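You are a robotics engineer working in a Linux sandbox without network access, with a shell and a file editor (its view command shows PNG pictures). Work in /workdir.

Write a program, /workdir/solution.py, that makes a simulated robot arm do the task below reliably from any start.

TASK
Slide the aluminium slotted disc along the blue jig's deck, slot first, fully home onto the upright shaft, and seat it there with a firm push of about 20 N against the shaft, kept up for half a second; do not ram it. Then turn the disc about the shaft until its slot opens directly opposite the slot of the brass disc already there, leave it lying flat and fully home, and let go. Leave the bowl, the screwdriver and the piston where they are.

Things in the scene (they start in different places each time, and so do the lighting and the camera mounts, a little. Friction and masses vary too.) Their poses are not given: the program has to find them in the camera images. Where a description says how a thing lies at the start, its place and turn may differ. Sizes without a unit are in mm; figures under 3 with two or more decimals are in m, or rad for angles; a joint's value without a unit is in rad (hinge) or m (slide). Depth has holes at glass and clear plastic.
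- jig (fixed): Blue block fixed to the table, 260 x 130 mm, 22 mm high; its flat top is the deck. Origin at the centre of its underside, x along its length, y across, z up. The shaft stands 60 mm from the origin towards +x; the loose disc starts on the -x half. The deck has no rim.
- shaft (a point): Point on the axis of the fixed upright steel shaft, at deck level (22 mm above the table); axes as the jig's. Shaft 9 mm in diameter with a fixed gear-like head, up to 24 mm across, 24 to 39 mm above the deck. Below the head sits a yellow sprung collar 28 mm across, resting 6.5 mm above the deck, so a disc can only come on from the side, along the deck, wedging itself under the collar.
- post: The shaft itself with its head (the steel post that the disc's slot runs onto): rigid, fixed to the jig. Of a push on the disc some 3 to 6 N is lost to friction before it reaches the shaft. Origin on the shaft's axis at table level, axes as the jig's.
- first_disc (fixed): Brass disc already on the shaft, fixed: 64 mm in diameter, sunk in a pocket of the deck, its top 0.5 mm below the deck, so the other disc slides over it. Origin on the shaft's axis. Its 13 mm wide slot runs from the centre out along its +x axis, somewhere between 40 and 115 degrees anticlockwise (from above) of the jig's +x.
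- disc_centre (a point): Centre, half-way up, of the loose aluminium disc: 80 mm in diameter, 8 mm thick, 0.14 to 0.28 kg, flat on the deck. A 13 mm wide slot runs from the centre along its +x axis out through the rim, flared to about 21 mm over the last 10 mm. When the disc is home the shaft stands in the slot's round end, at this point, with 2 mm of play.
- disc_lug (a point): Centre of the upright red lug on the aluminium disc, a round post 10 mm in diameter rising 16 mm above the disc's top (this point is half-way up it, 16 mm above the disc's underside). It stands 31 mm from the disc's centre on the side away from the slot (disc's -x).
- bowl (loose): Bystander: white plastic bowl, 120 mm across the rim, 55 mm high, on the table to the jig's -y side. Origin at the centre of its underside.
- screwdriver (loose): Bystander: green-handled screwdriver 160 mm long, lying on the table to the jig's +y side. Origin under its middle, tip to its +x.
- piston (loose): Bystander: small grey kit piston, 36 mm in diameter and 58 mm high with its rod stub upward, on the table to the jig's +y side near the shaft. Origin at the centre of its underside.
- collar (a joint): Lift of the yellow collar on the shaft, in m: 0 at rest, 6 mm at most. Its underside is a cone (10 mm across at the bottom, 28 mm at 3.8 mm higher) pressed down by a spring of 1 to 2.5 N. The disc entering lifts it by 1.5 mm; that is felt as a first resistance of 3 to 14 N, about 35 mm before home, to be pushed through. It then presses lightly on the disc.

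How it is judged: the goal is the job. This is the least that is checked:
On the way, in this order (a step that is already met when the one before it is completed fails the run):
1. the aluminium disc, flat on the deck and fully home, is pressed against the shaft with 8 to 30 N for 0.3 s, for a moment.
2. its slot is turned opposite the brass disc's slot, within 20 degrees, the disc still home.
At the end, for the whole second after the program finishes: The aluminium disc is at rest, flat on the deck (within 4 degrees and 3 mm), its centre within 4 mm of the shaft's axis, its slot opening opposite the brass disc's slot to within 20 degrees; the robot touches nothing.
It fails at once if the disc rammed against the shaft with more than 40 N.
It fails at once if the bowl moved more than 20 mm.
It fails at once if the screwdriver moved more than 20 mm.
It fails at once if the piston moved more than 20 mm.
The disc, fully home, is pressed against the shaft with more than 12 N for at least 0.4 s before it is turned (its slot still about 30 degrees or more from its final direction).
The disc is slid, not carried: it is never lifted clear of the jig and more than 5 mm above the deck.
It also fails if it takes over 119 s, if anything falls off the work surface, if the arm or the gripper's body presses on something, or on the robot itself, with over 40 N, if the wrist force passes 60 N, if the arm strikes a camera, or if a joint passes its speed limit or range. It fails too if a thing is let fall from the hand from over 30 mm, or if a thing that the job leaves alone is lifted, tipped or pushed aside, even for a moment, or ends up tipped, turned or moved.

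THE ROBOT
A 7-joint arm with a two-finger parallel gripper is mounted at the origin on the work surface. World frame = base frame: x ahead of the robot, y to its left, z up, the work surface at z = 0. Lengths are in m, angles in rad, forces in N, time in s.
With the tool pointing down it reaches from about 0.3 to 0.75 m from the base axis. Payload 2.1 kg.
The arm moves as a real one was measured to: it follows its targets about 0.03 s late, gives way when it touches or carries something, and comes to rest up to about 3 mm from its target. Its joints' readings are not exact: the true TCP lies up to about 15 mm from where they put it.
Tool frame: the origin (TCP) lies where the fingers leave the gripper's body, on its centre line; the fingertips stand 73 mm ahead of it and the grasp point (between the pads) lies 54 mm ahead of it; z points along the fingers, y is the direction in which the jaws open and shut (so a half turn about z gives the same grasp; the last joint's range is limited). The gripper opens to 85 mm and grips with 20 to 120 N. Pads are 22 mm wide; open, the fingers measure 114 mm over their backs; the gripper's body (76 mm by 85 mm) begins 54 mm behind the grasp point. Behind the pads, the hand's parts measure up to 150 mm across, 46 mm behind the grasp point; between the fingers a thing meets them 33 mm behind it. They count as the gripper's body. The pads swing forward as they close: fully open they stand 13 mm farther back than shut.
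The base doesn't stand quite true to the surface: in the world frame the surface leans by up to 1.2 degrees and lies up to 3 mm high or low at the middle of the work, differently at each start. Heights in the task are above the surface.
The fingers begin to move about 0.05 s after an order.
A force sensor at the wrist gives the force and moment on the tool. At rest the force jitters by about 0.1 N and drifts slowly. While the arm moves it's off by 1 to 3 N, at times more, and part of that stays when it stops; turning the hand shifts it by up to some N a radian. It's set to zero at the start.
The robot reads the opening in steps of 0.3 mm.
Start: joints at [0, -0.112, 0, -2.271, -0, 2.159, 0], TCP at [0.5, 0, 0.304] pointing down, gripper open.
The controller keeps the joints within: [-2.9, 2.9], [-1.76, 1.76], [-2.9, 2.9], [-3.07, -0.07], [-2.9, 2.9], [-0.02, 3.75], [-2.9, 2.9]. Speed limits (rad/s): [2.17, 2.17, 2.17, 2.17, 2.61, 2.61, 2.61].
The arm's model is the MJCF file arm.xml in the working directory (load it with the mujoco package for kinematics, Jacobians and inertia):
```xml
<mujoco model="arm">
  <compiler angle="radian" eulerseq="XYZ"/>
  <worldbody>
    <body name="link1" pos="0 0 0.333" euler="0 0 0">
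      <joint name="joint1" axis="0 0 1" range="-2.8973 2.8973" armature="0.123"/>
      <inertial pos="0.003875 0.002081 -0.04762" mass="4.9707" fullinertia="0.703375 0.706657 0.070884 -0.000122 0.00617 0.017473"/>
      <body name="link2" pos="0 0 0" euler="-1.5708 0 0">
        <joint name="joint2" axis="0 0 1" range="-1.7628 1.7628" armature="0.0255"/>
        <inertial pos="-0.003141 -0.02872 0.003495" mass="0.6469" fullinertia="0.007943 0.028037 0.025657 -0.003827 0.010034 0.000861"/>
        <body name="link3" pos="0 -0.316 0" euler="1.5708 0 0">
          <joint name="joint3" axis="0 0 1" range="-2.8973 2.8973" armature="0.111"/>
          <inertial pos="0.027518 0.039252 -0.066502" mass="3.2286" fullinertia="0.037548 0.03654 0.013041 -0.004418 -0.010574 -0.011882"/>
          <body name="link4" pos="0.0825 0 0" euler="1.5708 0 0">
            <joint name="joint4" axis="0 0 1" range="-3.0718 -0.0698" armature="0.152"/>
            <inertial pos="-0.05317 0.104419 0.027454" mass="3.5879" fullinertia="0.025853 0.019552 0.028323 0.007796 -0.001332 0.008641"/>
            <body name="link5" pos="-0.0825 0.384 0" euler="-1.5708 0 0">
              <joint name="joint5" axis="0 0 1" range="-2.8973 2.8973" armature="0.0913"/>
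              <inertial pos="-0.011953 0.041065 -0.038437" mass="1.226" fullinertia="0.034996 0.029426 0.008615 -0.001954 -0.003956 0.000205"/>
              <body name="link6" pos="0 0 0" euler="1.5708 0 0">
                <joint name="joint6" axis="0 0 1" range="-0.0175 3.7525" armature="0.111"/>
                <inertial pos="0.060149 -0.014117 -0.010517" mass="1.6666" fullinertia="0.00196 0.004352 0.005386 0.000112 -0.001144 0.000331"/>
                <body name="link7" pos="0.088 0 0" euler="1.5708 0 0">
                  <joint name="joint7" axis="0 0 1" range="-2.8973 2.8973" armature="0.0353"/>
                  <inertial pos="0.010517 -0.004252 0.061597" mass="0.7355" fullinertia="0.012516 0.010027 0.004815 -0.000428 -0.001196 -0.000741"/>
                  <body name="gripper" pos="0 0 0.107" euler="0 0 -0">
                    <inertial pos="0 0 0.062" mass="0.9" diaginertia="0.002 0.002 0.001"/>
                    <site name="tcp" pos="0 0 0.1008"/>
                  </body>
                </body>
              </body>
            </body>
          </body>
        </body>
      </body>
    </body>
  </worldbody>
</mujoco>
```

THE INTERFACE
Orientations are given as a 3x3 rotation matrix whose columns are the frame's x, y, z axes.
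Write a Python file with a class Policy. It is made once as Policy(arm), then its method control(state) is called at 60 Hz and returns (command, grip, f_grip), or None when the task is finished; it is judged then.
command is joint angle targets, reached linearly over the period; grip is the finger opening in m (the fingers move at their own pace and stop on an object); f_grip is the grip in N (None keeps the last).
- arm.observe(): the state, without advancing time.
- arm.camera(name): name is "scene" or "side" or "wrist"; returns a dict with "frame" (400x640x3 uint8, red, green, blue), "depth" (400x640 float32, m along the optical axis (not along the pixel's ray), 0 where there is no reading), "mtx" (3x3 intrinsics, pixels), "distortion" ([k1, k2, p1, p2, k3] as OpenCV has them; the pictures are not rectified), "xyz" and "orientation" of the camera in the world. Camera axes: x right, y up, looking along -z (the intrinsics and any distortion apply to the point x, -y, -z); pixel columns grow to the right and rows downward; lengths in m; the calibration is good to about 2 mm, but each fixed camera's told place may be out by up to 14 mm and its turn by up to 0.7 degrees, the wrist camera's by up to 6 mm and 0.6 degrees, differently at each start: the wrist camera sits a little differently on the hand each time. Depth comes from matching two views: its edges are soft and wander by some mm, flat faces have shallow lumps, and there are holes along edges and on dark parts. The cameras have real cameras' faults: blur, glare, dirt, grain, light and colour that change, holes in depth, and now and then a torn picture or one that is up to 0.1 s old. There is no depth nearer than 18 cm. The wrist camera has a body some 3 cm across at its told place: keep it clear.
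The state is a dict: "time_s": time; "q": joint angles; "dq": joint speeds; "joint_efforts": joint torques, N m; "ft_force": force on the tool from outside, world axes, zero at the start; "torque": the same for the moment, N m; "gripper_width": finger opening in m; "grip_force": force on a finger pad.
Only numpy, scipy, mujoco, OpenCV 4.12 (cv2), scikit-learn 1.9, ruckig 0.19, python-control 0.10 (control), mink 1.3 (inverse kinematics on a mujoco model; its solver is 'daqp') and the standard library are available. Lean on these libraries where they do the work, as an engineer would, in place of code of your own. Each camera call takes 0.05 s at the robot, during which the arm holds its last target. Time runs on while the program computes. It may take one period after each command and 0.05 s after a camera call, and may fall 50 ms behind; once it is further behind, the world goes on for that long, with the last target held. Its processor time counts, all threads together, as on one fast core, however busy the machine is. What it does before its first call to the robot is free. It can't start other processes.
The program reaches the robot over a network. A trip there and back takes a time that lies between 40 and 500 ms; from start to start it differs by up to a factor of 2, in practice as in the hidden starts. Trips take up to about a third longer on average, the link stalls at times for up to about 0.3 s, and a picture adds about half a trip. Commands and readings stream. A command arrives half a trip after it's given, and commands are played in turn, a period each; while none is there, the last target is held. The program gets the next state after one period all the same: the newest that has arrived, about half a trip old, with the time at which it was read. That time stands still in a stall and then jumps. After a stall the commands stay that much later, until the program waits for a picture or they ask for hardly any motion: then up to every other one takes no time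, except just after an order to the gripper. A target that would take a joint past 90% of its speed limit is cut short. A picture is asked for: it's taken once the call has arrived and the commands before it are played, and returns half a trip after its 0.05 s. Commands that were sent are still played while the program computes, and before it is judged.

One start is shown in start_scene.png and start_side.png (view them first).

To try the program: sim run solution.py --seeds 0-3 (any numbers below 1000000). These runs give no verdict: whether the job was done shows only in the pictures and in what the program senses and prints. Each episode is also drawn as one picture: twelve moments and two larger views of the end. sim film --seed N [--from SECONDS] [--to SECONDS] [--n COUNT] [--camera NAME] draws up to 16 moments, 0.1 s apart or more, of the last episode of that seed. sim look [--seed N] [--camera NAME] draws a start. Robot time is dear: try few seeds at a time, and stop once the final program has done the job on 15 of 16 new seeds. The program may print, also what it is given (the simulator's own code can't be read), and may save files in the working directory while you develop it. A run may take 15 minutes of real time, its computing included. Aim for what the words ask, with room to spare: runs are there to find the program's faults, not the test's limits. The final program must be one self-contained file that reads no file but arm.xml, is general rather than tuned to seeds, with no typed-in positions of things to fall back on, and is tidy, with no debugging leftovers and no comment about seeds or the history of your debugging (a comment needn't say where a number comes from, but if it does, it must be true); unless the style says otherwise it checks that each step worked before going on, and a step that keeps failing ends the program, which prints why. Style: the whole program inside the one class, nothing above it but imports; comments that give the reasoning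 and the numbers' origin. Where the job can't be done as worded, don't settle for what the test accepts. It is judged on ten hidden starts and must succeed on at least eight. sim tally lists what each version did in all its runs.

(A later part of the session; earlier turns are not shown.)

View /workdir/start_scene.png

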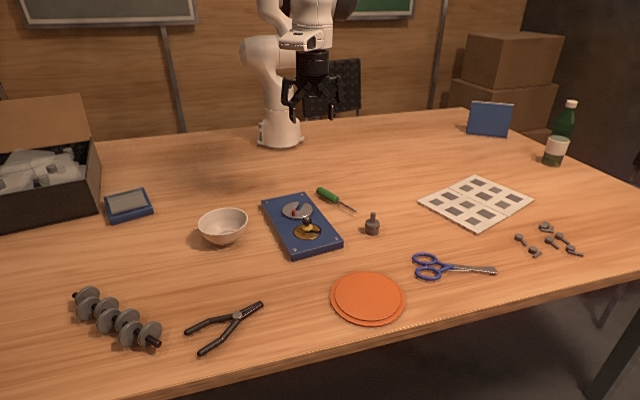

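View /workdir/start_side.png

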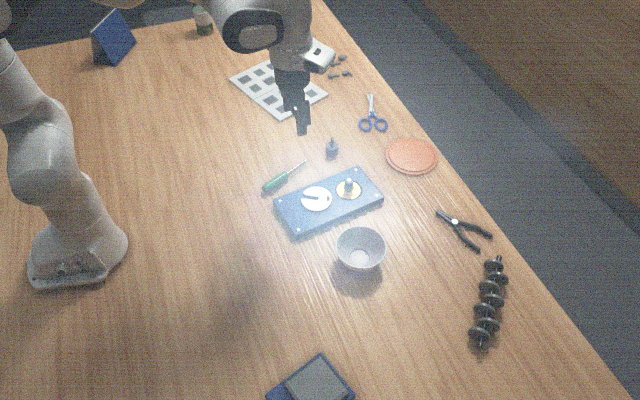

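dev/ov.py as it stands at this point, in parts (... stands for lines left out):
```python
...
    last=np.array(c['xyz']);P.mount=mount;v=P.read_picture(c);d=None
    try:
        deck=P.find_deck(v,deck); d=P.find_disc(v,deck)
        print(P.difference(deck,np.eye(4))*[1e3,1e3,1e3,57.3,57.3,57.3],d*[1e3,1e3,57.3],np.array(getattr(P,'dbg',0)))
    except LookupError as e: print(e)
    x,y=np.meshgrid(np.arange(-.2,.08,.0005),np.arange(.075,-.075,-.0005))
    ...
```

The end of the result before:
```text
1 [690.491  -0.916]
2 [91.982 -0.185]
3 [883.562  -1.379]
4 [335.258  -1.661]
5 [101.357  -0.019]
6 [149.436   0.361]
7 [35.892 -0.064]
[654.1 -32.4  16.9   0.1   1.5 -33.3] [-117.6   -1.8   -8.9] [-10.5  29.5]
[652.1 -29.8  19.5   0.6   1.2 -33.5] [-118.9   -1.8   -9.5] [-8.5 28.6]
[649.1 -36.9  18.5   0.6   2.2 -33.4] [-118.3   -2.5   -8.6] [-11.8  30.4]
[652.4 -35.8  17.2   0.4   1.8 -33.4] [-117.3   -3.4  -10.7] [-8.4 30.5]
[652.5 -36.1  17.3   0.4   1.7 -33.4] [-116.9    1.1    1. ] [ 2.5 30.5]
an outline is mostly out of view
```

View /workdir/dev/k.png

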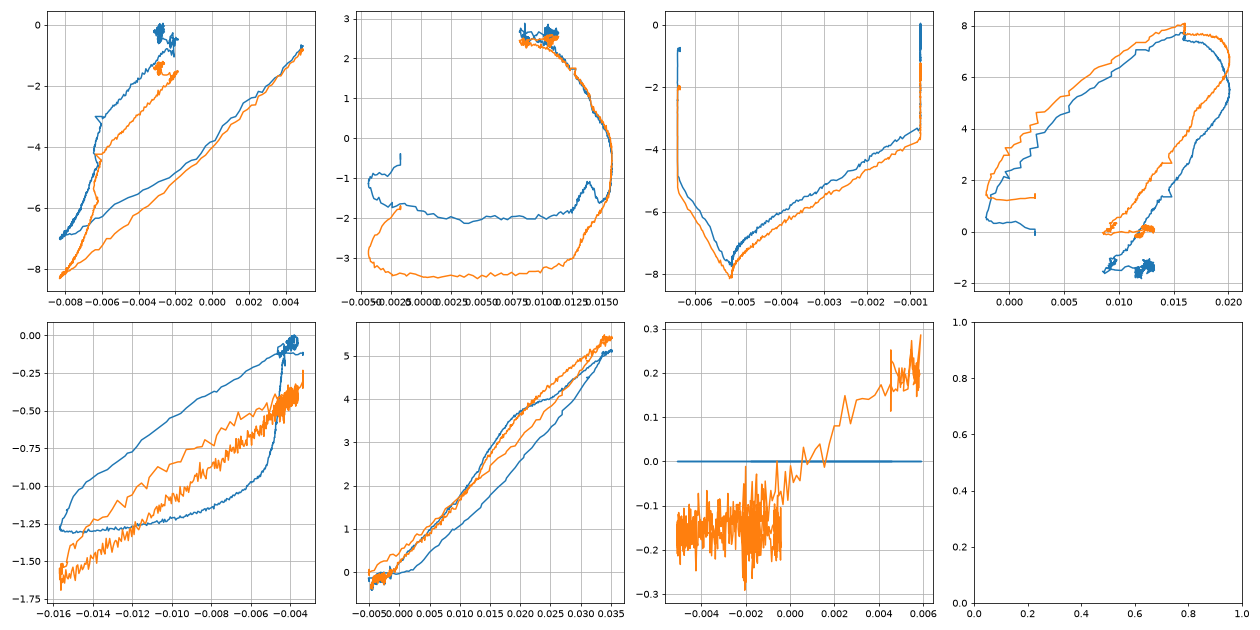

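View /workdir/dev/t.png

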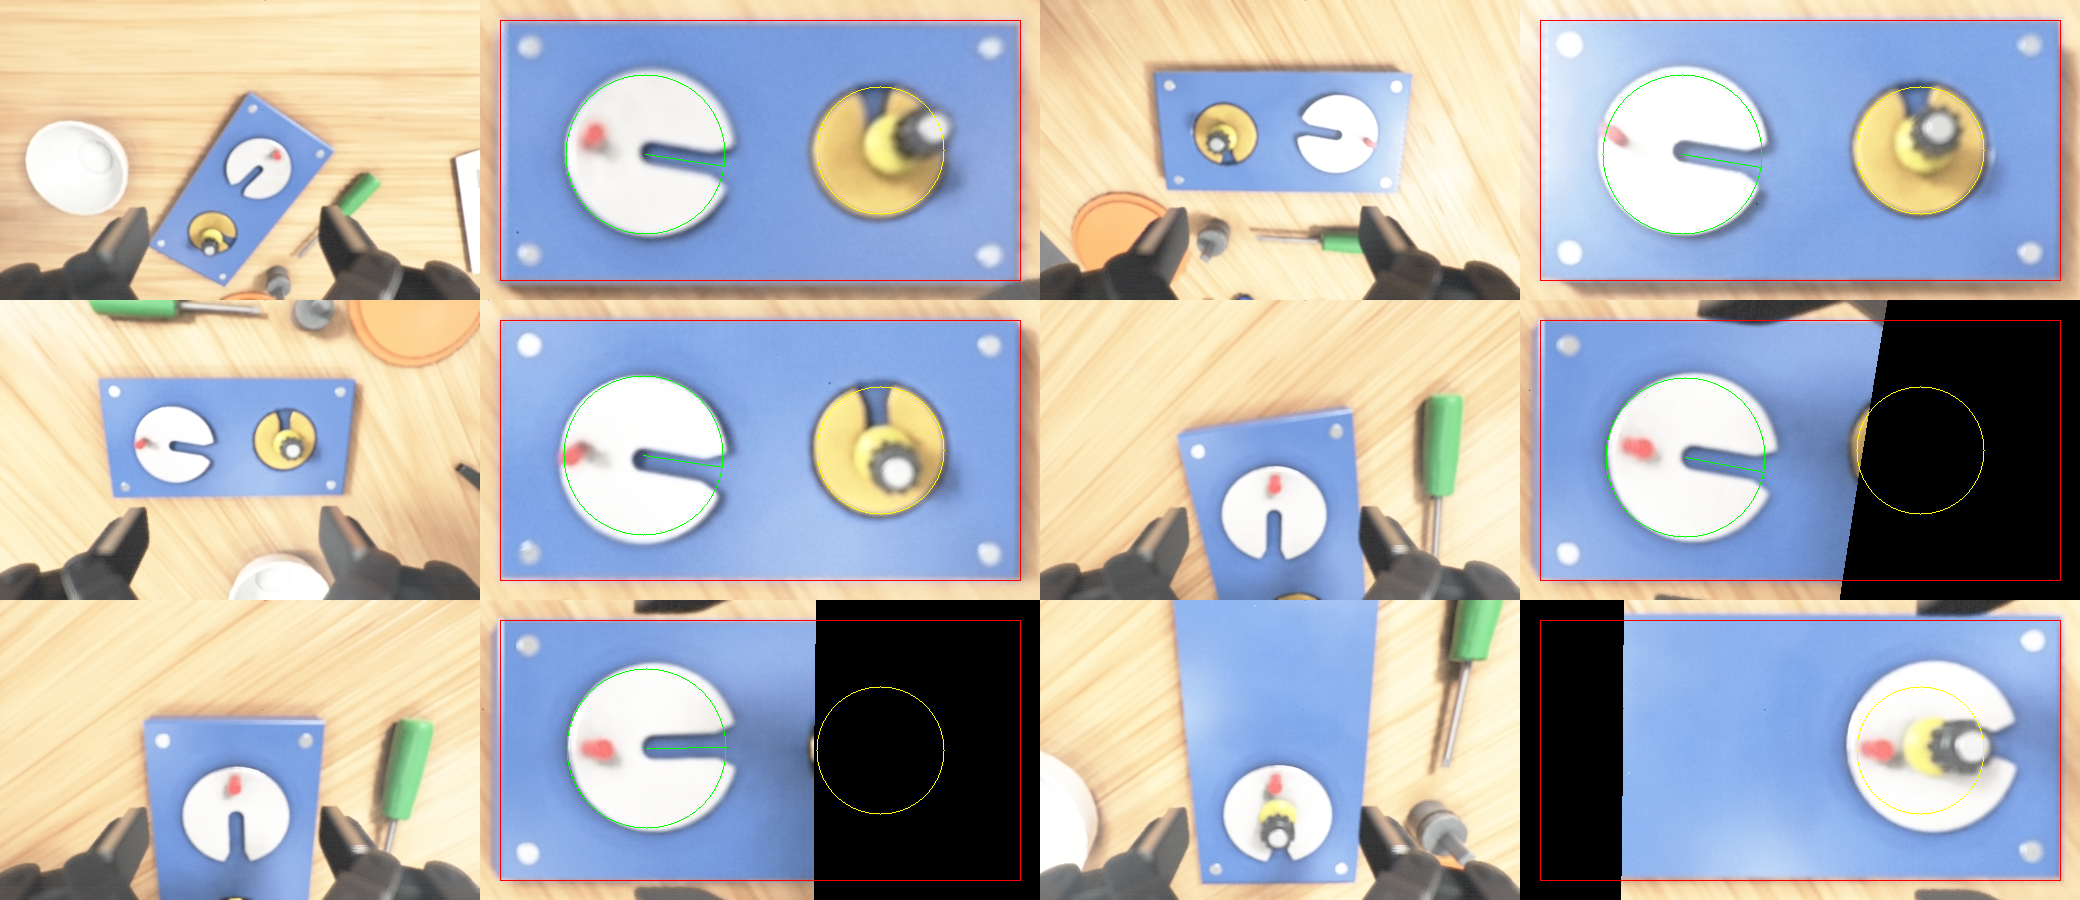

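```bash
cd /workdir && cat > solution.py <<'E'
from collections import Counter, deque

import cv2
import mink
import mujoco
import numpy as np
from scipy.optimize import least_squares
from scipy.spatial.transform import Rotation


class Policy:
    """Slide the slotted disc onto the shaft, seat it, and turn it opposite the brass disc.

    The disc is always held by its lug, with the jaws closing across the slot's line: only that
    way do the fingers clear the collar when the disc is home. The job takes up to three grasps
    (aim, insert and seat, turn). After each the hand lets go and the wrist camera looks from
    close by, so the arm's absolute error, up to 15 mm, drops out and every step is checked.

    Poses are 4x4 matrices in the world as the joint readings give it. The deck frame has its
    origin on the shaft's axis at deck level, and the jig's axes; the disc's pose in it is
    (x, y, slot angle). Steps are generators that yield once per control period. Units are SI.
    """

    DT = 1 / 60

    # Sizes from the task description.
    JIG_LENGTH, JIG_WIDTH, JIG_HEIGHT, SHAFT_X = 0.260, 0.130, 0.022, 0.060
    DISC_RADIUS, DISC_THICK, SLOT_HALF, PLAY = 0.040, 0.008, 0.0065, 0.002
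    LUG_RADIUS, LUG_MID = 0.031, 0.016
    TIP, OPEN = 0.073, 0.085

    # Heights of the fingertips above the deck.
    SURVEY = 0.160    # the whole jig fits in the picture, clear of the fingers
    HOVER = 0.065     # above the shaft's head (39 mm); the deck is still beyond the 18 cm depth limit
    ABOVE_LUG = 0.034  # the lug's top (24 mm) and the camera's 6 mm of doubt, with some to spare
    GRASP = 0.012     # 4 mm above the disc, which leaves 12 mm of lug between the pads

    # Pads centred on the lug would be 4 mm from the collar at home; set back, they have twice that.
    SET_BACK = 0.004
    NARROW = 0.028    # opening that leaves 9 mm on each side of the lug
    GRIP = 80.0       # the pads carry the seating push by friction: enough for a coefficient of 0.2
    SEAT = 24.0       # 20 N at the shaft, and the 3 to 6 N that friction takes on the way
    KEEP_HOME = 7.0   # along the slot while turning: just more than that friction
    KEEP_FLAT = 4.0   # downward on the disc: more than the sensor's 1 to 3 N error in motion

    # N m/rad. Rough figures from pushes with this arm; the force loop makes up the difference.
    JOINT_STIFFNESS = np.array([1200.0, 1200.0, 1200.0, 1200.0, 130.0, 170.0, 40.0])
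    # The grasp repeats every half turn, so joint 7 (2.9 rad each way) always has room for this.
    MAX_TURN = 2.5
    TRIES = 3
    LAST_GRASP = 100.0  # s; a grasp begun later might not be over by the 119 s allowed

    def __init__(self, arm):
        self.arm = arm
        self.model = mujoco.MjModel.from_xml_path("arm.xml")
        self.solver, self.reading = mink.Configuration(self.model), mink.Configuration(self.model)
        self.hand_task = mink.FrameTask("tcp", "site", position_cost=1.0, orientation_cost=1.0)
        # Holding joint 3 at zero spends the spare joint and leaves the hand's turning to joint 7.
        self.elbow_task = mink.PostureTask(self.model, cost=[0, 0, 1, 0, 0, 0, 0])
        self.elbow_task.set_target(np.zeros(7))
        self.limits = [mink.ConfigurationLimit(self.model)]

        # What is asked of the arm.
        self.target = None              # fingertips: x, y, z, yaw, lean about x, lean about y
        self.load = np.zeros(3)         # force to exert: along the slot, across it, down
        self.upright = np.zeros(3)      # rotation that undoes what tilt remains under load
        self.flip = 0.0                 # pi when the hand is half a turn from the slot's direction
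        self.width = self.OPEN

        # What is sensed.
        self.state = self.hand = None
        self.fresh = False              # whether the last state was newer than the one before
        self.forces = deque(maxlen=6)   # 0.1 s of readings
        self.force_zero = np.zeros(3)
        self.force_bias = np.zeros(3)   # the part of the sensor's offset that turns with the hand
        self.picture_times = deque([0.5], maxlen=5)
        self.rays = None
        self.mount = np.eye(4)          # the wrist camera's true pose relative to its told one
        self.height_error = None        # of the camera's deck, as found by touch
        self.deck = self.disc = self.final_angle = None
        self.seated = False

        self.steps = self.run()

    def control(self, state):
        self.fresh = self.state is None or state["time_s"] > self.state["time_s"]
        self.state = state
        self.reading.update(np.asarray(state["q"], float))
        tcp = self.reading.get_transform_frame_to_world("tcp", "site").as_matrix()
        self.hand = tcp @ self.pose((0, 0, self.TIP))
        self.forces.append(state["ft_force"] - self.hand[:3, :3] @ self.force_bias)
        if self.target is None:
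            self.solver.update(self.reading.q)
            self.target = np.r_[self.hand[:3, 3], self.heading(self.hand), 0, 0]
        try:
            next(self.steps)
        except StopIteration:
            return None
        return self.joint_targets(), self.width, self.GRIP

    # ------------------------------------------------------------------ the job

    def run(self):
        """Take whichever step the last look calls for, until none is left or one keeps failing."""
        tries = Counter()
        try:
            yield from self.survey()
            while (step := self.next_step()) is not None:
                tries[step] += 1
                if tries[step] > self.TRIES:
                    raise RuntimeError(f"step '{step.__name__}' did not work in {self.TRIES} tries")
                if self.state["time_s"] > self.LAST_GRASP:
                    raise RuntimeError(f"no time left for step '{step.__name__}'")
                try:
                    yield from step()
                except RuntimeError as error:
                    self.report(f"{step.__name__} failed: {error}")
                yield from self.let_go()
                yield from self.look()
                x, y, angle = self.disc
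                self.report(f"after {step.__name__}: disc at ({1000 * x:.1f}, {1000 * y:.1f}) mm "
                            f"from the shaft, slot at {np.degrees(angle):.1f} deg")
            self.report("done: the disc is seated, home and opposite the brass disc's slot")
        except (RuntimeError, LookupError) as error:
            self.report(f"giving up: {error}")

    def next_step(self):
        x, y, angle = self.disc
        if not self.on_shaft():
            # Up to 5 degrees are put right within the inserting grasp.
            aimed = abs(self.wrap(np.arctan2(-y, -x) - angle)) < np.radians(5)
            return self.insert if aimed else self.aim
        # Home, the centre is 0 to 2 mm past the shaft's axis; the camera is good to about 1 mm.
        past = x * np.cos(angle) + y * np.sin(angle)
        if not self.seated or past < -0.006:
            return self.insert
        if past < -0.001 or abs(self.wrap(self.final_angle - angle)) > np.radians(6):
            return self.turn
        return None

    def on_shaft(self):
        return np.hypot(*self.disc[:2]) < self.DISC_RADIUS

    def report(self, text):
        print(f"{self.state['time_s']:5.1f} s  {text}")

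    def survey(self):
        """Find the jig and the brass slot, and calibrate the camera and force sensor on the way.

        The jig is seen twice from one place, with only joint 7 turned, by half a turn. An error
        in the camera's mount then moves the jig opposite ways in the two views, and the part of
        the force offset that turns with the hand changes sign.
        """
        yield from self.look(first=True)
        centre = self.apply(self.deck, (-self.SHAFT_X, 0, self.SURVEY))
        along = np.clip(self.wrap(2 * self.heading(self.deck)) / 2, -1, 1)  # within joint 7's range
        views, decks, hands, forces = [], [], [], []
        for side in (1, -1):
            yield from self.move(np.r_[centre, along + side * np.pi / 2, 0, 0])
            views.append((yield from self.look()))
            decks.append(self.deck)
            yield from self.wait(0.15)
            hands.append(self.hand[:3, :3])
            forces.append(np.mean(self.forces, axis=0))
        in_camera = [np.linalg.inv(view["camera"]) @ deck for view, deck in zip(views, decks)]

        # The brass slot lies to the jig's +y side; seen from there, the head does not hide it.
        best = np.argmax([np.linalg.inv(seen)[1, 3] for seen in in_camera])
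        self.final_angle = self.wrap(self.find_brass_slot(views[best], decks[best]) + np.pi)
        self.report(f"the slot must end at {np.degrees(self.final_angle):.1f} deg")

        def misfit(x):
            # Each term over its spread: the views agree to 0.5 mm and 0.1 degrees at best, and
            # the mount's error is taken as about half its stated bound.
            mount = self.pose(x[:3], x[3:])
            a, b = (view["camera"] @ mount @ seen for view, seen in zip(views, in_camera))
            turn = Rotation.from_matrix(a[:3, :3] @ b[:3, :3].T).as_rotvec()
            return np.r_[(a - b)[:3, 3] / 0.0005, turn / 0.002, x[:3] / 0.003, x[3:] / 0.006]

        x = least_squares(misfit, np.zeros(6), x_scale=0.003).x
        if np.linalg.norm(x[:3]) > 0.015:
            raise RuntimeError("the two survey views disagree by more than the mount can explain")
        self.mount = self.pose(x[:3], x[3:])
        self.deck = views[1]["camera"] @ self.mount @ in_camera[1]
        self.force_bias = np.linalg.lstsq(hands[0] - hands[1], forces[0] - forces[1], rcond=0.1)[0]

    def aim(self):
        """Turn the disc on the deck, and bring it to the centre line, slot towards the shaft."""
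        yield from self.grasp(self.turn_to(0))
        start, turn = self.disc, self.turn_to(0)
        for u in self.ramp(1.0 + abs(turn) / 0.6):
            self.hold(start + u * np.array([0, -start[1], turn]))
            yield
        yield from self.wait(self.lag())

    def insert(self):
        """Slide the disc along its slot onto the shaft and seat it."""
        yield from self.grasp(0)
        start = self.disc
        turn = 0 if self.on_shaft() else self.turn_to(np.arctan2(-start[1], -start[0]))
        for u in self.ramp(0.8):
            self.hold(start + (0, 0, u * turn))
            yield
        start = start + (0, 0, turn)
        ahead = np.array([np.cos(start[2]), np.sin(start[2]), 0])
        length, travel = self.PLAY - start @ ahead, 0.0
        try:
            stuck = 0.0
            while travel < length:
                # Slower once the slot's mouth nears the shaft, so that a miss is a soft touch, and
                # to a halt as the push nears the seating force, which is above the collar's 14 N.
                in_slot = length - travel < self.DISC_RADIUS + 0.010
                ease = np.clip((self.SEAT - self.push()[0]) / 12, 0, 1)
                travel += (0.010 if in_slot else 0.020) * ease * self.fresh * self.DT
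                stuck = stuck + self.DT if ease < 0.15 else 0.0
                if stuck > 1.0:
                    raise RuntimeError("the disc jammed on its way")
                self.hold(start + travel * ahead, across=0.0 if in_slot else None)
                yield
            yield from self.seat(start + travel * ahead)
        except RuntimeError:
            for u in self.ramp(1.0 + travel / 0.04):  # back off the shaft, for a fresh try
                self.load[0] *= 0.95
                self.hold(start + (1 - u) * travel * ahead)
                yield
            raise

    def seat(self, home):
        """Build up the seating push, keep it up, check where the disc stopped, and ease off."""
        began = since = self.state["time_s"]
        while self.state["time_s"] - since < 0.6:  # the half second asked for, and a little more
            if abs(self.push()[0] - self.SEAT) > 2.0:
                since = self.state["time_s"]
            if self.state["time_s"] - began > 10 or self.load[0] > 2 * self.SEAT:
                raise RuntimeError("the seating push did not settle")
            self.hold(home, along=self.SEAT, across=0.0)
            yield
        force = self.push()[0]
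        lug = self.apply(np.linalg.inv(self.deck), self.hand[:3, 3])[:2]
        short = np.linalg.norm(lug) - (self.LUG_RADIUS + self.SET_BACK - self.PLAY)
        if short > 0.006:
            raise RuntimeError(f"the disc stopped {1000 * short:.0f} mm short of home")
        self.seated = True
        self.report(f"seated with {force:.1f} N at the wrist")
        peak = self.load[0]
        for u in self.ramp(1.0):
            self.load[0] = peak * (1 - 0.8 * u)
            self.hold(home, across=0.0)
            yield

    def turn(self):
        """Turn the disc about the shaft, with the slot's end kept lightly against it."""
        yield from self.grasp(self.turn_to(self.final_angle))
        start, turn = self.disc, self.turn_to(self.final_angle)
        pivot = np.linalg.inv(self.planar(*start))[:, 3]  # the shaft, in the disc's own frame
        pivot[:2] = -self.PLAY, 0
        for u in np.r_[self.ramp(1.5 + abs(turn) / 0.4), np.ones(int(self.lag() / self.DT))]:
            angle = start[2] + u * turn
            home = self.PLAY * np.array([np.cos(angle), np.sin(angle)])
            offset = start[:2] - self.PLAY * np.array([np.cos(start[2]), np.sin(start[2])])
            self.hold(np.r_[home + (1 - u) * offset, angle], along=self.KEEP_HOME)
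            yield

    def turn_to(self, angle):
        return np.clip(self.wrap(angle - self.disc[2]), -self.MAX_TURN, self.MAX_TURN)

    # ------------------------------------------------------------------ handling the disc

    def over_lug(self, disc, height):
        """The hand's target for a disc at this pose, square to the deck."""
        frame = self.deck @ self.planar(*disc)
        tip = (-self.LUG_RADIUS - self.SET_BACK, 0, height + (self.height_error or 0))
        yaw = self.target[3] + self.wrap(self.heading(frame) + self.flip - self.target[3])
        return np.r_[self.apply(frame, tip), yaw, -frame[1, 2], frame[0, 2]]

    def hover(self, turn):
        """Go above the lug, whichever way round leaves joint 7 room for the coming turn."""
        self.flip = 0.0
        goal = self.over_lug(self.disc, self.HOVER)
        options = []
        for halves in range(-2, 3):
            yaw = goal[3] + halves * np.pi
            joint7 = np.arctan2(goal[1], goal[0]) - yaw
            reach = max(abs(joint7), abs(joint7 - turn), 2.7)  # all equally good up to 2.7 rad
            options.append((reach, abs(yaw - self.target[3]), yaw, halves % 2 * np.pi))
        _, swing, goal[3], self.flip = min(options)
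        if swing > 0.2 or np.linalg.norm(goal[:3] - self.target[:3]) > 0.015:
            yield from self.move(goal)
            yield from self.look()

    def grasp(self, turn):
        yield from self.hover(turn)
        self.width = self.NARROW
        yield from self.move(self.over_lug(self.disc, self.ABOVE_LUG))
        yield from self.wait(self.lag() + 0.1)
        self.force_zero = np.mean(self.forces, axis=0)
        if self.height_error is None:
            yield from self.feel_height()
        yield from self.move(self.over_lug(self.disc, self.GRASP))
        yield from self.wait(self.lag() + 0.1)
        if self.push()[2] > 6:
            raise RuntimeError("the fingers came down on something")
        self.width = 0.0
        yield from self.wait(self.lag() + 0.6)
        # The pads give under the grip: the 10 mm lug reads about 6 mm.
        if not 0.003 < self.state["gripper_width"] < 0.013:
            raise RuntimeError("the lug is not between the pads")

    def feel_height(self):
        """Touch the disc's top beside the lug: the survey cannot tell the camera's own height."""
        height = self.ABOVE_LUG
        while self.push()[2] < 4:
            # At about 2 N/mm, this speed adds some 6 N before the touch is known here.
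            height -= 0.008 * self.fresh * self.DT
            if height < self.DISC_THICK - 0.018:
                raise RuntimeError("the disc's top was not felt")
            self.target = self.over_lug(self.disc, height)
            yield
        error = self.apply(np.linalg.inv(self.deck), self.hand[:3, 3])[2] - self.DISC_THICK
        if error > 0.010:
            raise RuntimeError("the fingers touched something above the disc")
        self.height_error = error

    def hold(self, disc, along=None, across=None, down=KEEP_FLAT):
        """One period of holding the disc at a pose, with force control on the axes given a force.

        An integrator behind a delay does not overshoot while gain times delay is under 1/e, and
        lag() is about half as long again as the delay. Errors count up to 10 N, which limits how
        fast a push can build, and nothing is integrated while the link stalls.
        """
        self.target = self.over_lug(disc, self.GRASP)
        gain = 0.45 / self.lag() * self.fresh * self.DT
        for axis, (wanted, felt) in enumerate(zip((along, across, down), self.push())):
            if wanted is not None:
                self.load[axis] += gain * np.clip(wanted - felt, -10, 10)
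        self.upright += gain * np.cross(self.hand[:3, 2], -self.deck[:3, 2])

    def slot_axes(self, hand):
        """World directions along the slot, across it and down, for the hand holding the lug."""
        return (hand @ self.planar(0, 0, self.flip))[:3, :3]

    def push(self):
        """The force the hand puts on the disc: along the slot, across it and down."""
        return (self.force_zero - np.mean(self.forces, axis=0)) @ self.slot_axes(self.hand)

    def let_go(self):
        """Take the load off, so that the arm does not spring, then open and rise straight up."""
        if self.width == 0:
            gain = 0.45 / self.lag() * self.DT
            for _ in self.wait(2.5 * self.lag()):
                self.load -= gain * self.fresh * np.clip(self.push() - (0, 0, 1), -10, 10)
                yield
        self.width = self.NARROW
        yield from self.wait(0.4)
        start, load, upright = self.target, self.load, self.upright
        rise = (self.HOVER + (self.height_error or 0)
                - self.apply(np.linalg.inv(self.deck), start[:3])[2])
        for u in self.ramp(1.0):
            self.target = start + np.r_[u * rise * self.deck[:3, 2], 0, 0, 0]
            self.load, self.upright = (1 - u) * load, (1 - u) * upright
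            if u > 0.7:  # by now the fingertips are above the shaft's head
                self.width = self.OPEN
            yield

    # ------------------------------------------------------------------ motion

    def joint_targets(self):
        """Joints for the target pose, plus the give the arm will show in exerting the load."""
        x, y, z, yaw, *lean = self.target
        goal = (self.pose((x, y, z), self.upright + (*lean, 0)) @ self.planar(0, 0, yaw)
                @ self.pose(rotvec=(np.pi, 0, 0)))
        self.hand_task.set_target(mink.SE3.from_matrix(goal @ self.pose((0, 0, -self.TIP))))
        for _ in range(2):
            speed = mink.solve_ik(self.solver, [self.hand_task, self.elbow_task], self.DT, "daqp",
                                  damping=1e-6, limits=self.limits)
            self.solver.integrate_inplace(speed, self.DT)
        jacobian = np.zeros((3, 7))
        mujoco.mj_jac(self.model, self.solver.data, jacobian, None, goal[:3, 3].copy(),
                      self.model.body("gripper").id)
        return self.solver.q + jacobian.T @ self.slot_axes(goal) @ self.load / self.JOINT_STIFFNESS

    def lag(self):
        """A bound on the time from a command to its reading: a picture takes a trip and a half."""
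        return max(np.median(self.picture_times), 0.35)

    def ramp(self, seconds):
        """Minimum-jerk progress from 0 to 1, one value a period."""
        u = np.linspace(0, 1, int(seconds / self.DT) + 2)[1:]
        return u ** 3 * (10 - 15 * u + 6 * u * u)

    def wait(self, seconds):
        for _ in range(int(seconds / self.DT)):
            yield

    def move(self, goal):
        """Move straight. A ramp peaks at 1.9 times its mean speed: joint 7 stays under 2 rad/s."""
        start = self.target
        way = goal - start
        for u in self.ramp(max(0.7, np.linalg.norm(way[:3]) / 0.1, abs(way[3]) / 1.05)):
            self.target = start + u * way
            yield

    # ------------------------------------------------------------------ vision

    def look(self, first=False):
        """Measure deck and disc, until two pictures agree: one alone may be torn or stale."""
        yield from self.wait(0.3)
        results, trouble = [], "no two pictures agree"
        for attempt in range(9):
            if attempt in (3, 6):  # glare, dirt and holes move with the viewpoint
                yield from self.move(self.target + (0, 0, 0.025, 0, 0, 0))
                yield from self.wait(0.3)
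            asked = self.state["time_s"]
            shot = self.arm.camera("wrist")
            yield
            self.picture_times.append(self.state["time_s"] - asked)
            try:
                view = self.read_picture(shot)
                deck = self.find_deck(view, self.rough_deck(view) if first else self.deck)
                disc = self.find_disc(view, deck)
            except LookupError as error:
                trouble = error
                continue
            # The shaft, the disc's centre and its lug.
            marks = np.vstack([deck[:3, 3], self.apply(deck @ self.planar(*disc),
                                                       [(0, 0, 0), (-self.LUG_RADIUS, 0, 0)])])
            if any(abs(marks - other).max() < 0.0012 for other in results):
                self.deck, self.disc = deck, disc
                return view
            results.append(marks)
        raise LookupError(f"cannot measure the jig and the disc ({trouble})")

    def read_picture(self, shot):
        """Camera pose, a thinned point cloud and colour maps of one wrist picture."""
        told = np.eye(4)
        told[:3, :3] = np.asarray(shot["orientation"]) @ np.diag([1, -1, -1])  # OpenCV's axes
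        told[:3, 3] = shot["xyz"]
        camera = told @ self.mount
        K, lens = np.asarray(shot["mtx"], float), np.asarray(shot["distortion"], float)
        depth = shot["depth"][::3, ::3]
        if self.rays is None:
            v, u = 3.0 * np.indices(depth.shape)
            xy = cv2.undistortPoints(np.dstack([u, v]).reshape(-1, 1, 2), K, lens)
            self.rays = np.dstack([xy.reshape(*depth.shape, 2), np.ones(depth.shape)])
        # Colours are taken as shares of the brightness, so shade and exposure matter little.
        r, g, b = cv2.split(cv2.GaussianBlur(shot["frame"].astype(np.float32), (0, 0), 0.8))
        total = r + g + b + 30
        blue = (b - r) / total
        # The open fingers, as seen in the pictures, with 20 pixels for the mount's error.
        blue[250:, :210] = blue[250:, 402:] = np.nan
        return dict(camera=camera, K=K, lens=lens, has_depth=depth > 0,
                    cloud=self.apply(camera, self.rays * depth[..., None]),
                    blue=blue, bluish=(b > r)[::3, ::3],
                    red=(r - g - np.abs(g - b)) / total)  # brass and wood come out near zero

    def sample(self, view, channel, frame, points):
        """A colour map's values at points (rows x columns x 3) of a frame; NaN where unseen."""
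        p = self.apply(np.linalg.inv(view["camera"]) @ frame, points)
        x, y = p[..., 0] / p[..., 2], p[..., 1] / p[..., 2]
        (k1, k2, p1, p2, k3), K, r2 = view["lens"], view["K"], x * x + y * y
        # Beyond the picture's corners the lens polynomial would fold points back into view.
        radial = np.where(r2 < 1.2, 1 + r2 * (k1 + r2 * (k2 + r2 * k3)), 1)
        u = K[0, 0] * (x * radial + 2 * p1 * x * y + p2 * (r2 + 2 * x * x)) + K[0, 2]
        v = K[1, 1] * (y * radial + 2 * p2 * x * y + p1 * (r2 + 2 * y * y)) + K[1, 2]
        return cv2.remap(view[channel], u.astype(np.float32), v.astype(np.float32),
                         cv2.INTER_LINEAR, borderMode=cv2.BORDER_CONSTANT, borderValue=np.nan)

    def rough_deck(self, view):
        """The deck frame to a centimetre or two, from the largest blue patch at deck height."""
        cloud = view["cloud"]
        table = self.fit_plane(cloud[view["has_depth"]])
        height = self.apply(np.linalg.inv(table), cloud)[..., 2]
        mask = view["bluish"] & view["has_depth"] & (abs(height - self.JIG_HEIGHT) < 0.006)
        joined = cv2.morphologyEx(mask.astype(np.uint8), cv2.MORPH_CLOSE, np.ones((3, 3)))
        count, labels, stats, _ = cv2.connectedComponentsWithStats(joined)
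        areas = stats[1:, cv2.CC_STAT_AREA]
        if count < 2 or areas.max() < 500:
            raise LookupError("no blue jig in view")
        points = cloud[mask & (labels == 1 + areas.argmax())]
        centre, (a, b), angle = cv2.minAreaRect(points[:, :2].astype(np.float32))
        middle = self.planar(*centre, np.radians(angle + 90 * (b > a)), np.median(points[:, 2]))
        # Of the jig's two ways round, take the one that has the lug on the -x half.
        shaft = self.planar(self.SHAFT_X, 0, 0)
        wrong_way = self.find_lug(view, middle @ shaft)[0] > -self.SHAFT_X
        return middle @ self.planar(0, 0, np.pi * wrong_way) @ shaft

    def fit_plane(self, points):
        """The frame that lies on the nearly level plane most of these points are in."""
        if len(points) < 400:
            raise LookupError("too little depth in the picture")
        A, z = np.c_[points[:, :2], np.ones(len(points))], points[:, 2]
        miss = abs(z - np.median(z))
        for _ in range(5):
            keep = miss <= 3 * np.median(miss)
            plane = np.linalg.lstsq(A[keep], z[keep], rcond=None)[0]
            miss = abs(A @ plane - z)
        return self.pose((0, 0, plane[2]), (plane[1], -plane[0], 0))

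    def fit_outline(self, view, frame, points, normals, reaches, top, foot, sign):
        """Shift and turn a frame in its plane until a part's outline lies on the blue's edge.

        The normals point out of the part; sign is 1 if the blue is outside it, -1 if inside. The
        edge seen is the foot of the walls that face the camera and the top of the others. It is
        sought within each reach in turn, as the steepest change over 3 mm, about the blur's width.
        """
        for reach in reaches:
            eye = self.apply(np.linalg.inv(frame), view["camera"][:3, 3])
            facing = np.sum((eye[:2] - points) * normals, axis=1) > 0
            along = np.arange(-reach - 0.0015, reach + 0.0016, 0.00025)
            lines = np.empty((len(points), len(along), 3))
            lines[..., :2] = points[:, None] + along[:, None] * normals[:, None]
            lines[..., 2] = np.where(facing, foot, top)[:, None]
            blue = self.sample(view, "blue", frame, lines)
            seen = np.isfinite(blue).all(axis=1)
            if seen.mean() < 0.2:
                raise LookupError("an outline is mostly out of view")
            rise = sign * (blue[seen, 12:] - blue[seen, :-12])
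            offset = along[6:-6][rise.argmax(axis=1)]
            clear = rise.max(axis=1) > 0.02
            p, n = points[seen], normals[seen]
            A = np.c_[n, p[:, 0] * n[:, 1] - p[:, 1] * n[:, 0]]
            weight = clear.astype(float)
            for scale in np.geomspace(reach, 0.001, 6):  # ever less patience with stray edges
                step = np.linalg.lstsq(A * weight[:, None], offset * weight, rcond=1e-4)[0]
                miss = A @ step - offset
                weight = clear / (1 + (miss / scale) ** 2)
            frame = frame @ self.planar(*step)
        if np.mean(clear & (abs(miss) < 0.002)) < 0.65:
            raise LookupError("an outline does not match the picture")
        return frame

    def find_deck(self, view, deck):
        """Refine the deck frame: height and lean from depth, the rest from the jig's edges."""
        half = np.array([self.JIG_LENGTH, self.JIG_WIDTH]) / 2
        normals = np.repeat([(1, 0), (-1, 0), (0, 1), (0, -1)], 40, axis=0)
        spread = np.tile(np.linspace(-0.92, 0.92, 40), 4)[:, None]
        points = (normals + spread * normals[:, ::-1]) * half - (self.SHAFT_X, 0)
        for reaches in ((0.020, 0.008), (0.004, 0.003)):
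            p = self.apply(np.linalg.inv(deck), view["cloud"][view["has_depth"]])
            on_jig = (abs(p[:, :2] + (self.SHAFT_X, 0)) < half - 0.005).all(axis=1)
            off_pocket = np.linalg.norm(p[:, :2], axis=1) > self.DISC_RADIUS
            deck = deck @ self.fit_plane(p[on_jig & off_pocket])
            deck = self.fit_outline(view, deck, points, normals, reaches,
                                    top=0, foot=-self.JIG_HEIGHT, sign=-1)
        return deck

    def find_lug(self, view, deck):
        """Centre of the reddest spot over the deck, taken at the lug's middle height."""
        x, y = np.meshgrid(np.arange(-self.JIG_LENGTH / 2, self.JIG_LENGTH / 2, 0.001),
                           np.arange(-self.JIG_WIDTH / 2, self.JIG_WIDTH / 2, 0.001))
        grid = np.dstack([x - self.SHAFT_X, y, np.full(x.shape, self.LUG_MID)])
        red = cv2.GaussianBlur(np.nan_to_num(self.sample(view, "red", deck, grid)), (0, 0), 2)
        if red.max() < 0.04:
            raise LookupError("no red lug on the deck")
        red, grid = red.ravel(), grid.reshape(-1, 3)[:, :2]
        near = np.linalg.norm(grid - grid[red.argmax()], axis=1) < 0.012
        return np.average(grid[near], axis=0, weights=np.maximum(red[near] - 0.3 * red.max(), 0))

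    def find_disc(self, view, deck):
        """The disc's pose: its centre from the rim, its slot's direction from the lug opposite."""
        lug = self.find_lug(view, deck)
        around = np.radians(np.arange(24, 337, 4))  # the rim, less the slot's mouth
        normals = np.c_[np.cos(around), np.sin(around)]
        rim = self.DISC_RADIUS * normals
        # First guess: swing the rim about the lug to where it has blue outside and none inside.
        guesses = [self.planar(*lug, angle) @ self.planar(self.LUG_RADIUS, 0, 0)
                   for angle in np.radians(np.arange(0, 360, 4))]
        level = np.full(len(rim), self.DISC_THICK)
        outside, inside = (
            self.sample(view, "blue", deck, np.array(
                [self.apply(guess, np.c_[rim + margin * normals, level]) for guess in guesses]))
            for margin in (0.004, -0.004))
        best = guesses[np.nansum(np.clip(outside - inside, -0.15, 0.15), axis=1).argmax()]
        frame = self.fit_outline(view, deck @ best, rim, normals, (0.005, 0.003, 0.003),
                                 top=self.DISC_THICK, foot=0, sign=1)
        centre = self.apply(np.linalg.inv(deck), frame[:3, 3])[:2]
        x, y = centre - lug
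        if abs(np.hypot(x, y) - self.LUG_RADIUS) > 0.004:
            raise LookupError("the disc's rim and its lug disagree")
        return np.r_[centre, np.arctan2(y, x)]

    def find_brass_slot(self, view, deck):
        """Direction of the brass disc's slot: where the blue pocket shows through the brass."""
        angles = np.radians(np.arange(20, 136))  # the stated 40 to 115 degrees, and 20 to spare
        # A strip of the slot's width, between the collar (14 mm) and the brass rim (32 mm).
        r, t = np.meshgrid(np.linspace(0.019, 0.028, 5), np.linspace(-1, 1, 13) * self.SLOT_HALF)
        strip = np.c_[r.ravel(), t.ravel(), np.zeros(r.size)]
        strips = np.array([self.apply(self.planar(0, 0, angle), strip) for angle in angles])
        blue = self.sample(view, "blue", deck, strips).mean(axis=1)
        if not np.ptp(blue) > 0.08:
            raise LookupError("the brass disc's slot does not show")
        return np.average(angles, weights=np.maximum(blue - blue.max() + 0.3 * np.ptp(blue), 0))

    # ------------------------------------------------------------------ geometry

    @staticmethod
    def pose(xyz=(0, 0, 0), rotvec=(0, 0, 0)):
        T = np.eye(4)
        T[:3, :3], T[:3, 3] = Rotation.from_rotvec(rotvec).as_matrix(), xyz
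        return T

    def planar(self, x, y, angle, z=0.0):
        return self.pose((x, y, z), (0, 0, angle))

    @staticmethod
    def apply(T, points):
        return np.asarray(points) @ T[:3, :3].T + T[:3, 3]

    @staticmethod
    def heading(T):
        return np.arctan2(T[1, 0], T[0, 0])

    @staticmethod
    def wrap(angle):
        return (angle + np.pi) % (2 * np.pi) - np.pi
E
python - <<'E'
s=open('/workdir/solution.py').read()
a=s.index("        pivot = np.linalg.inv(");b=s.index("    def turn_to(")
s=s[:a]+'''        # The disc as it lies is taken to be home, so the hand circles a point 2 mm short of its
        # centre. What error that leaves is taken up by the force along the slot.
        about_shaft = self.planar(*start) @ self.planar(-self.PLAY, 0, 0)
        for u in np.r_[self.ramp(1.5 + abs(turn) / 0.4), np.ones(int(self.lag() / self.DT))]:
            angle = start[2] + u * turn
            centre = about_shaft[:2, 3] + self.PLAY * np.array([np.cos(angle), np.sin(angle)])
            self.hold(np.r_[centre, angle], along=self.KEEP_HOME)
            yield

'''+s[b:]
open('/workdir/solution.py','w').write(s)
p='/workdir/dev/mk.sh';s=open(p).read()
s=s.replace("trim=s.trim.copy()","trim=np.r_[s.load/1000,s.upright]").replace("held=s.held_disc() if ok","held=(np.linalg.inv(s.deck)@s.hand@s.planar(0,0,s.flip)@[.035,0,0,1])[:3] if ok")
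s=s.replace("    def control(s, st):","""    def find_disc(s,v,d):
        try: return super().find_disc(v,d)
        except LookupError as e: print('  disc:',e); raise
    def find_deck(s,v,d):
        try: return super().find_deck(v,d)
        except LookupError as e: print('  deck:',e); raise
    def control(s, st):""").replace("; print(n)","; print(n,len(s.arm.shots),'pics; lag %.2f'%s.lag(),'dz',s.height_error,'mount',s.mount[:3,3]*1e3)")
open(p,'w').write(s)
p='/workdir/dev/ov.py';s=open(p).read()
s=s.replace("P.difference(deck,np.eye(4))*[1e3,1e3,1e3,57.3,57.3,57.3]","deck[:3,3]*1e3,deck[:2,2]*57.3,round(P.heading(deck)*57.3,1)")
open(p,'w').write(s)
E
python dev/ov.py && dev/mk.sh && sim run dev/logged.py --seeds 1; python dev/pl.py - 15 120; python dev/ov.py
```

View /workdir/dev/k.png

View /workdir/dev/t.png

```text
[653.5 -32.9  16.9] [ 1.4 -0.5] -33.4 [-117.4   -1.3   -8.9] 0
[652.1 -29.8  19.5] [ 1.  -0.9] -33.4 [-118.9   -1.6   -9.5] 0
[649.  -37.1  18.5] [ 1.9 -1.2] -33.4 [-118.3   -2.3   -8.5] 0
[652.3 -35.9  17.2] [ 1.5 -0.9] -33.4 [-116.9   -2.8   -9.6] 0
[652.5 -36.1  17.3] [ 1.5 -0.8] -33.4 [-116.7    1.6    2.1] 0
[651.8 -33.6  19.9] [ 1.4 -1.1] -33.7 [3.7 0.4 3.3] 0
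seed 1: ran (65.12 s, 0.12 s of it while the program computed)
  peaks (forces smoothed over 0.04 s; joint_speed as a share of its limit): {'wrist_N': 22.78, 'joint_speed': 0.75}
  printed:
      8.6 s  the slot must end at -107.3 deg
     26.7 s  after aim: disc at (-133.3, 3.8) mm from the shaft, slot at -0.0 deg
     45.5 s  seated with 22.8 N at the wrist
     50.0 s  after insert: disc at (4.1, 0.2) mm from the shaft, slot at -1.2 deg
     63.6 s  after turn: disc at (-2.6, -1.4) mm from the shaft, slot at -107.0 deg
     63.6 s  done: the disc is seated, home and opposite the brass disc's slot
    dev/log_216545063.pkl 14 pics; lag 0.42 dz -0.0024595651210771383 mount [ 3.2 -2.4 -0.7]
seed 1 drawn, picture: /workdir/pics/film_5_1.png
1 run
[621.7  72.5  16.2] [ 2.4 -0.5] 30.8 [-126.1    6.1 -107. ] 0
[618.2  62.2  15.9] [ 2.4 -0. ] 30.6 [-127.2    6.  -109.9] 0
[621.8  66.4  14.4] [ 2.4 -0.2] 30.4 [-128.     4.8 -109.6] 0
[625.2  67.   14.2] [ 2.4 -0.3] 30.1 [-133.4    3.7   -0.1] 0
[620.6  65.3  16.6] [ 2.4 -0.2] 30.7 [ 4.2  0.3 -1.2] 0
[622.5  66.5  16.7] [ 2.4 -0.2] 31.9 [  -2.6   -1.6 -107.1] 0
```

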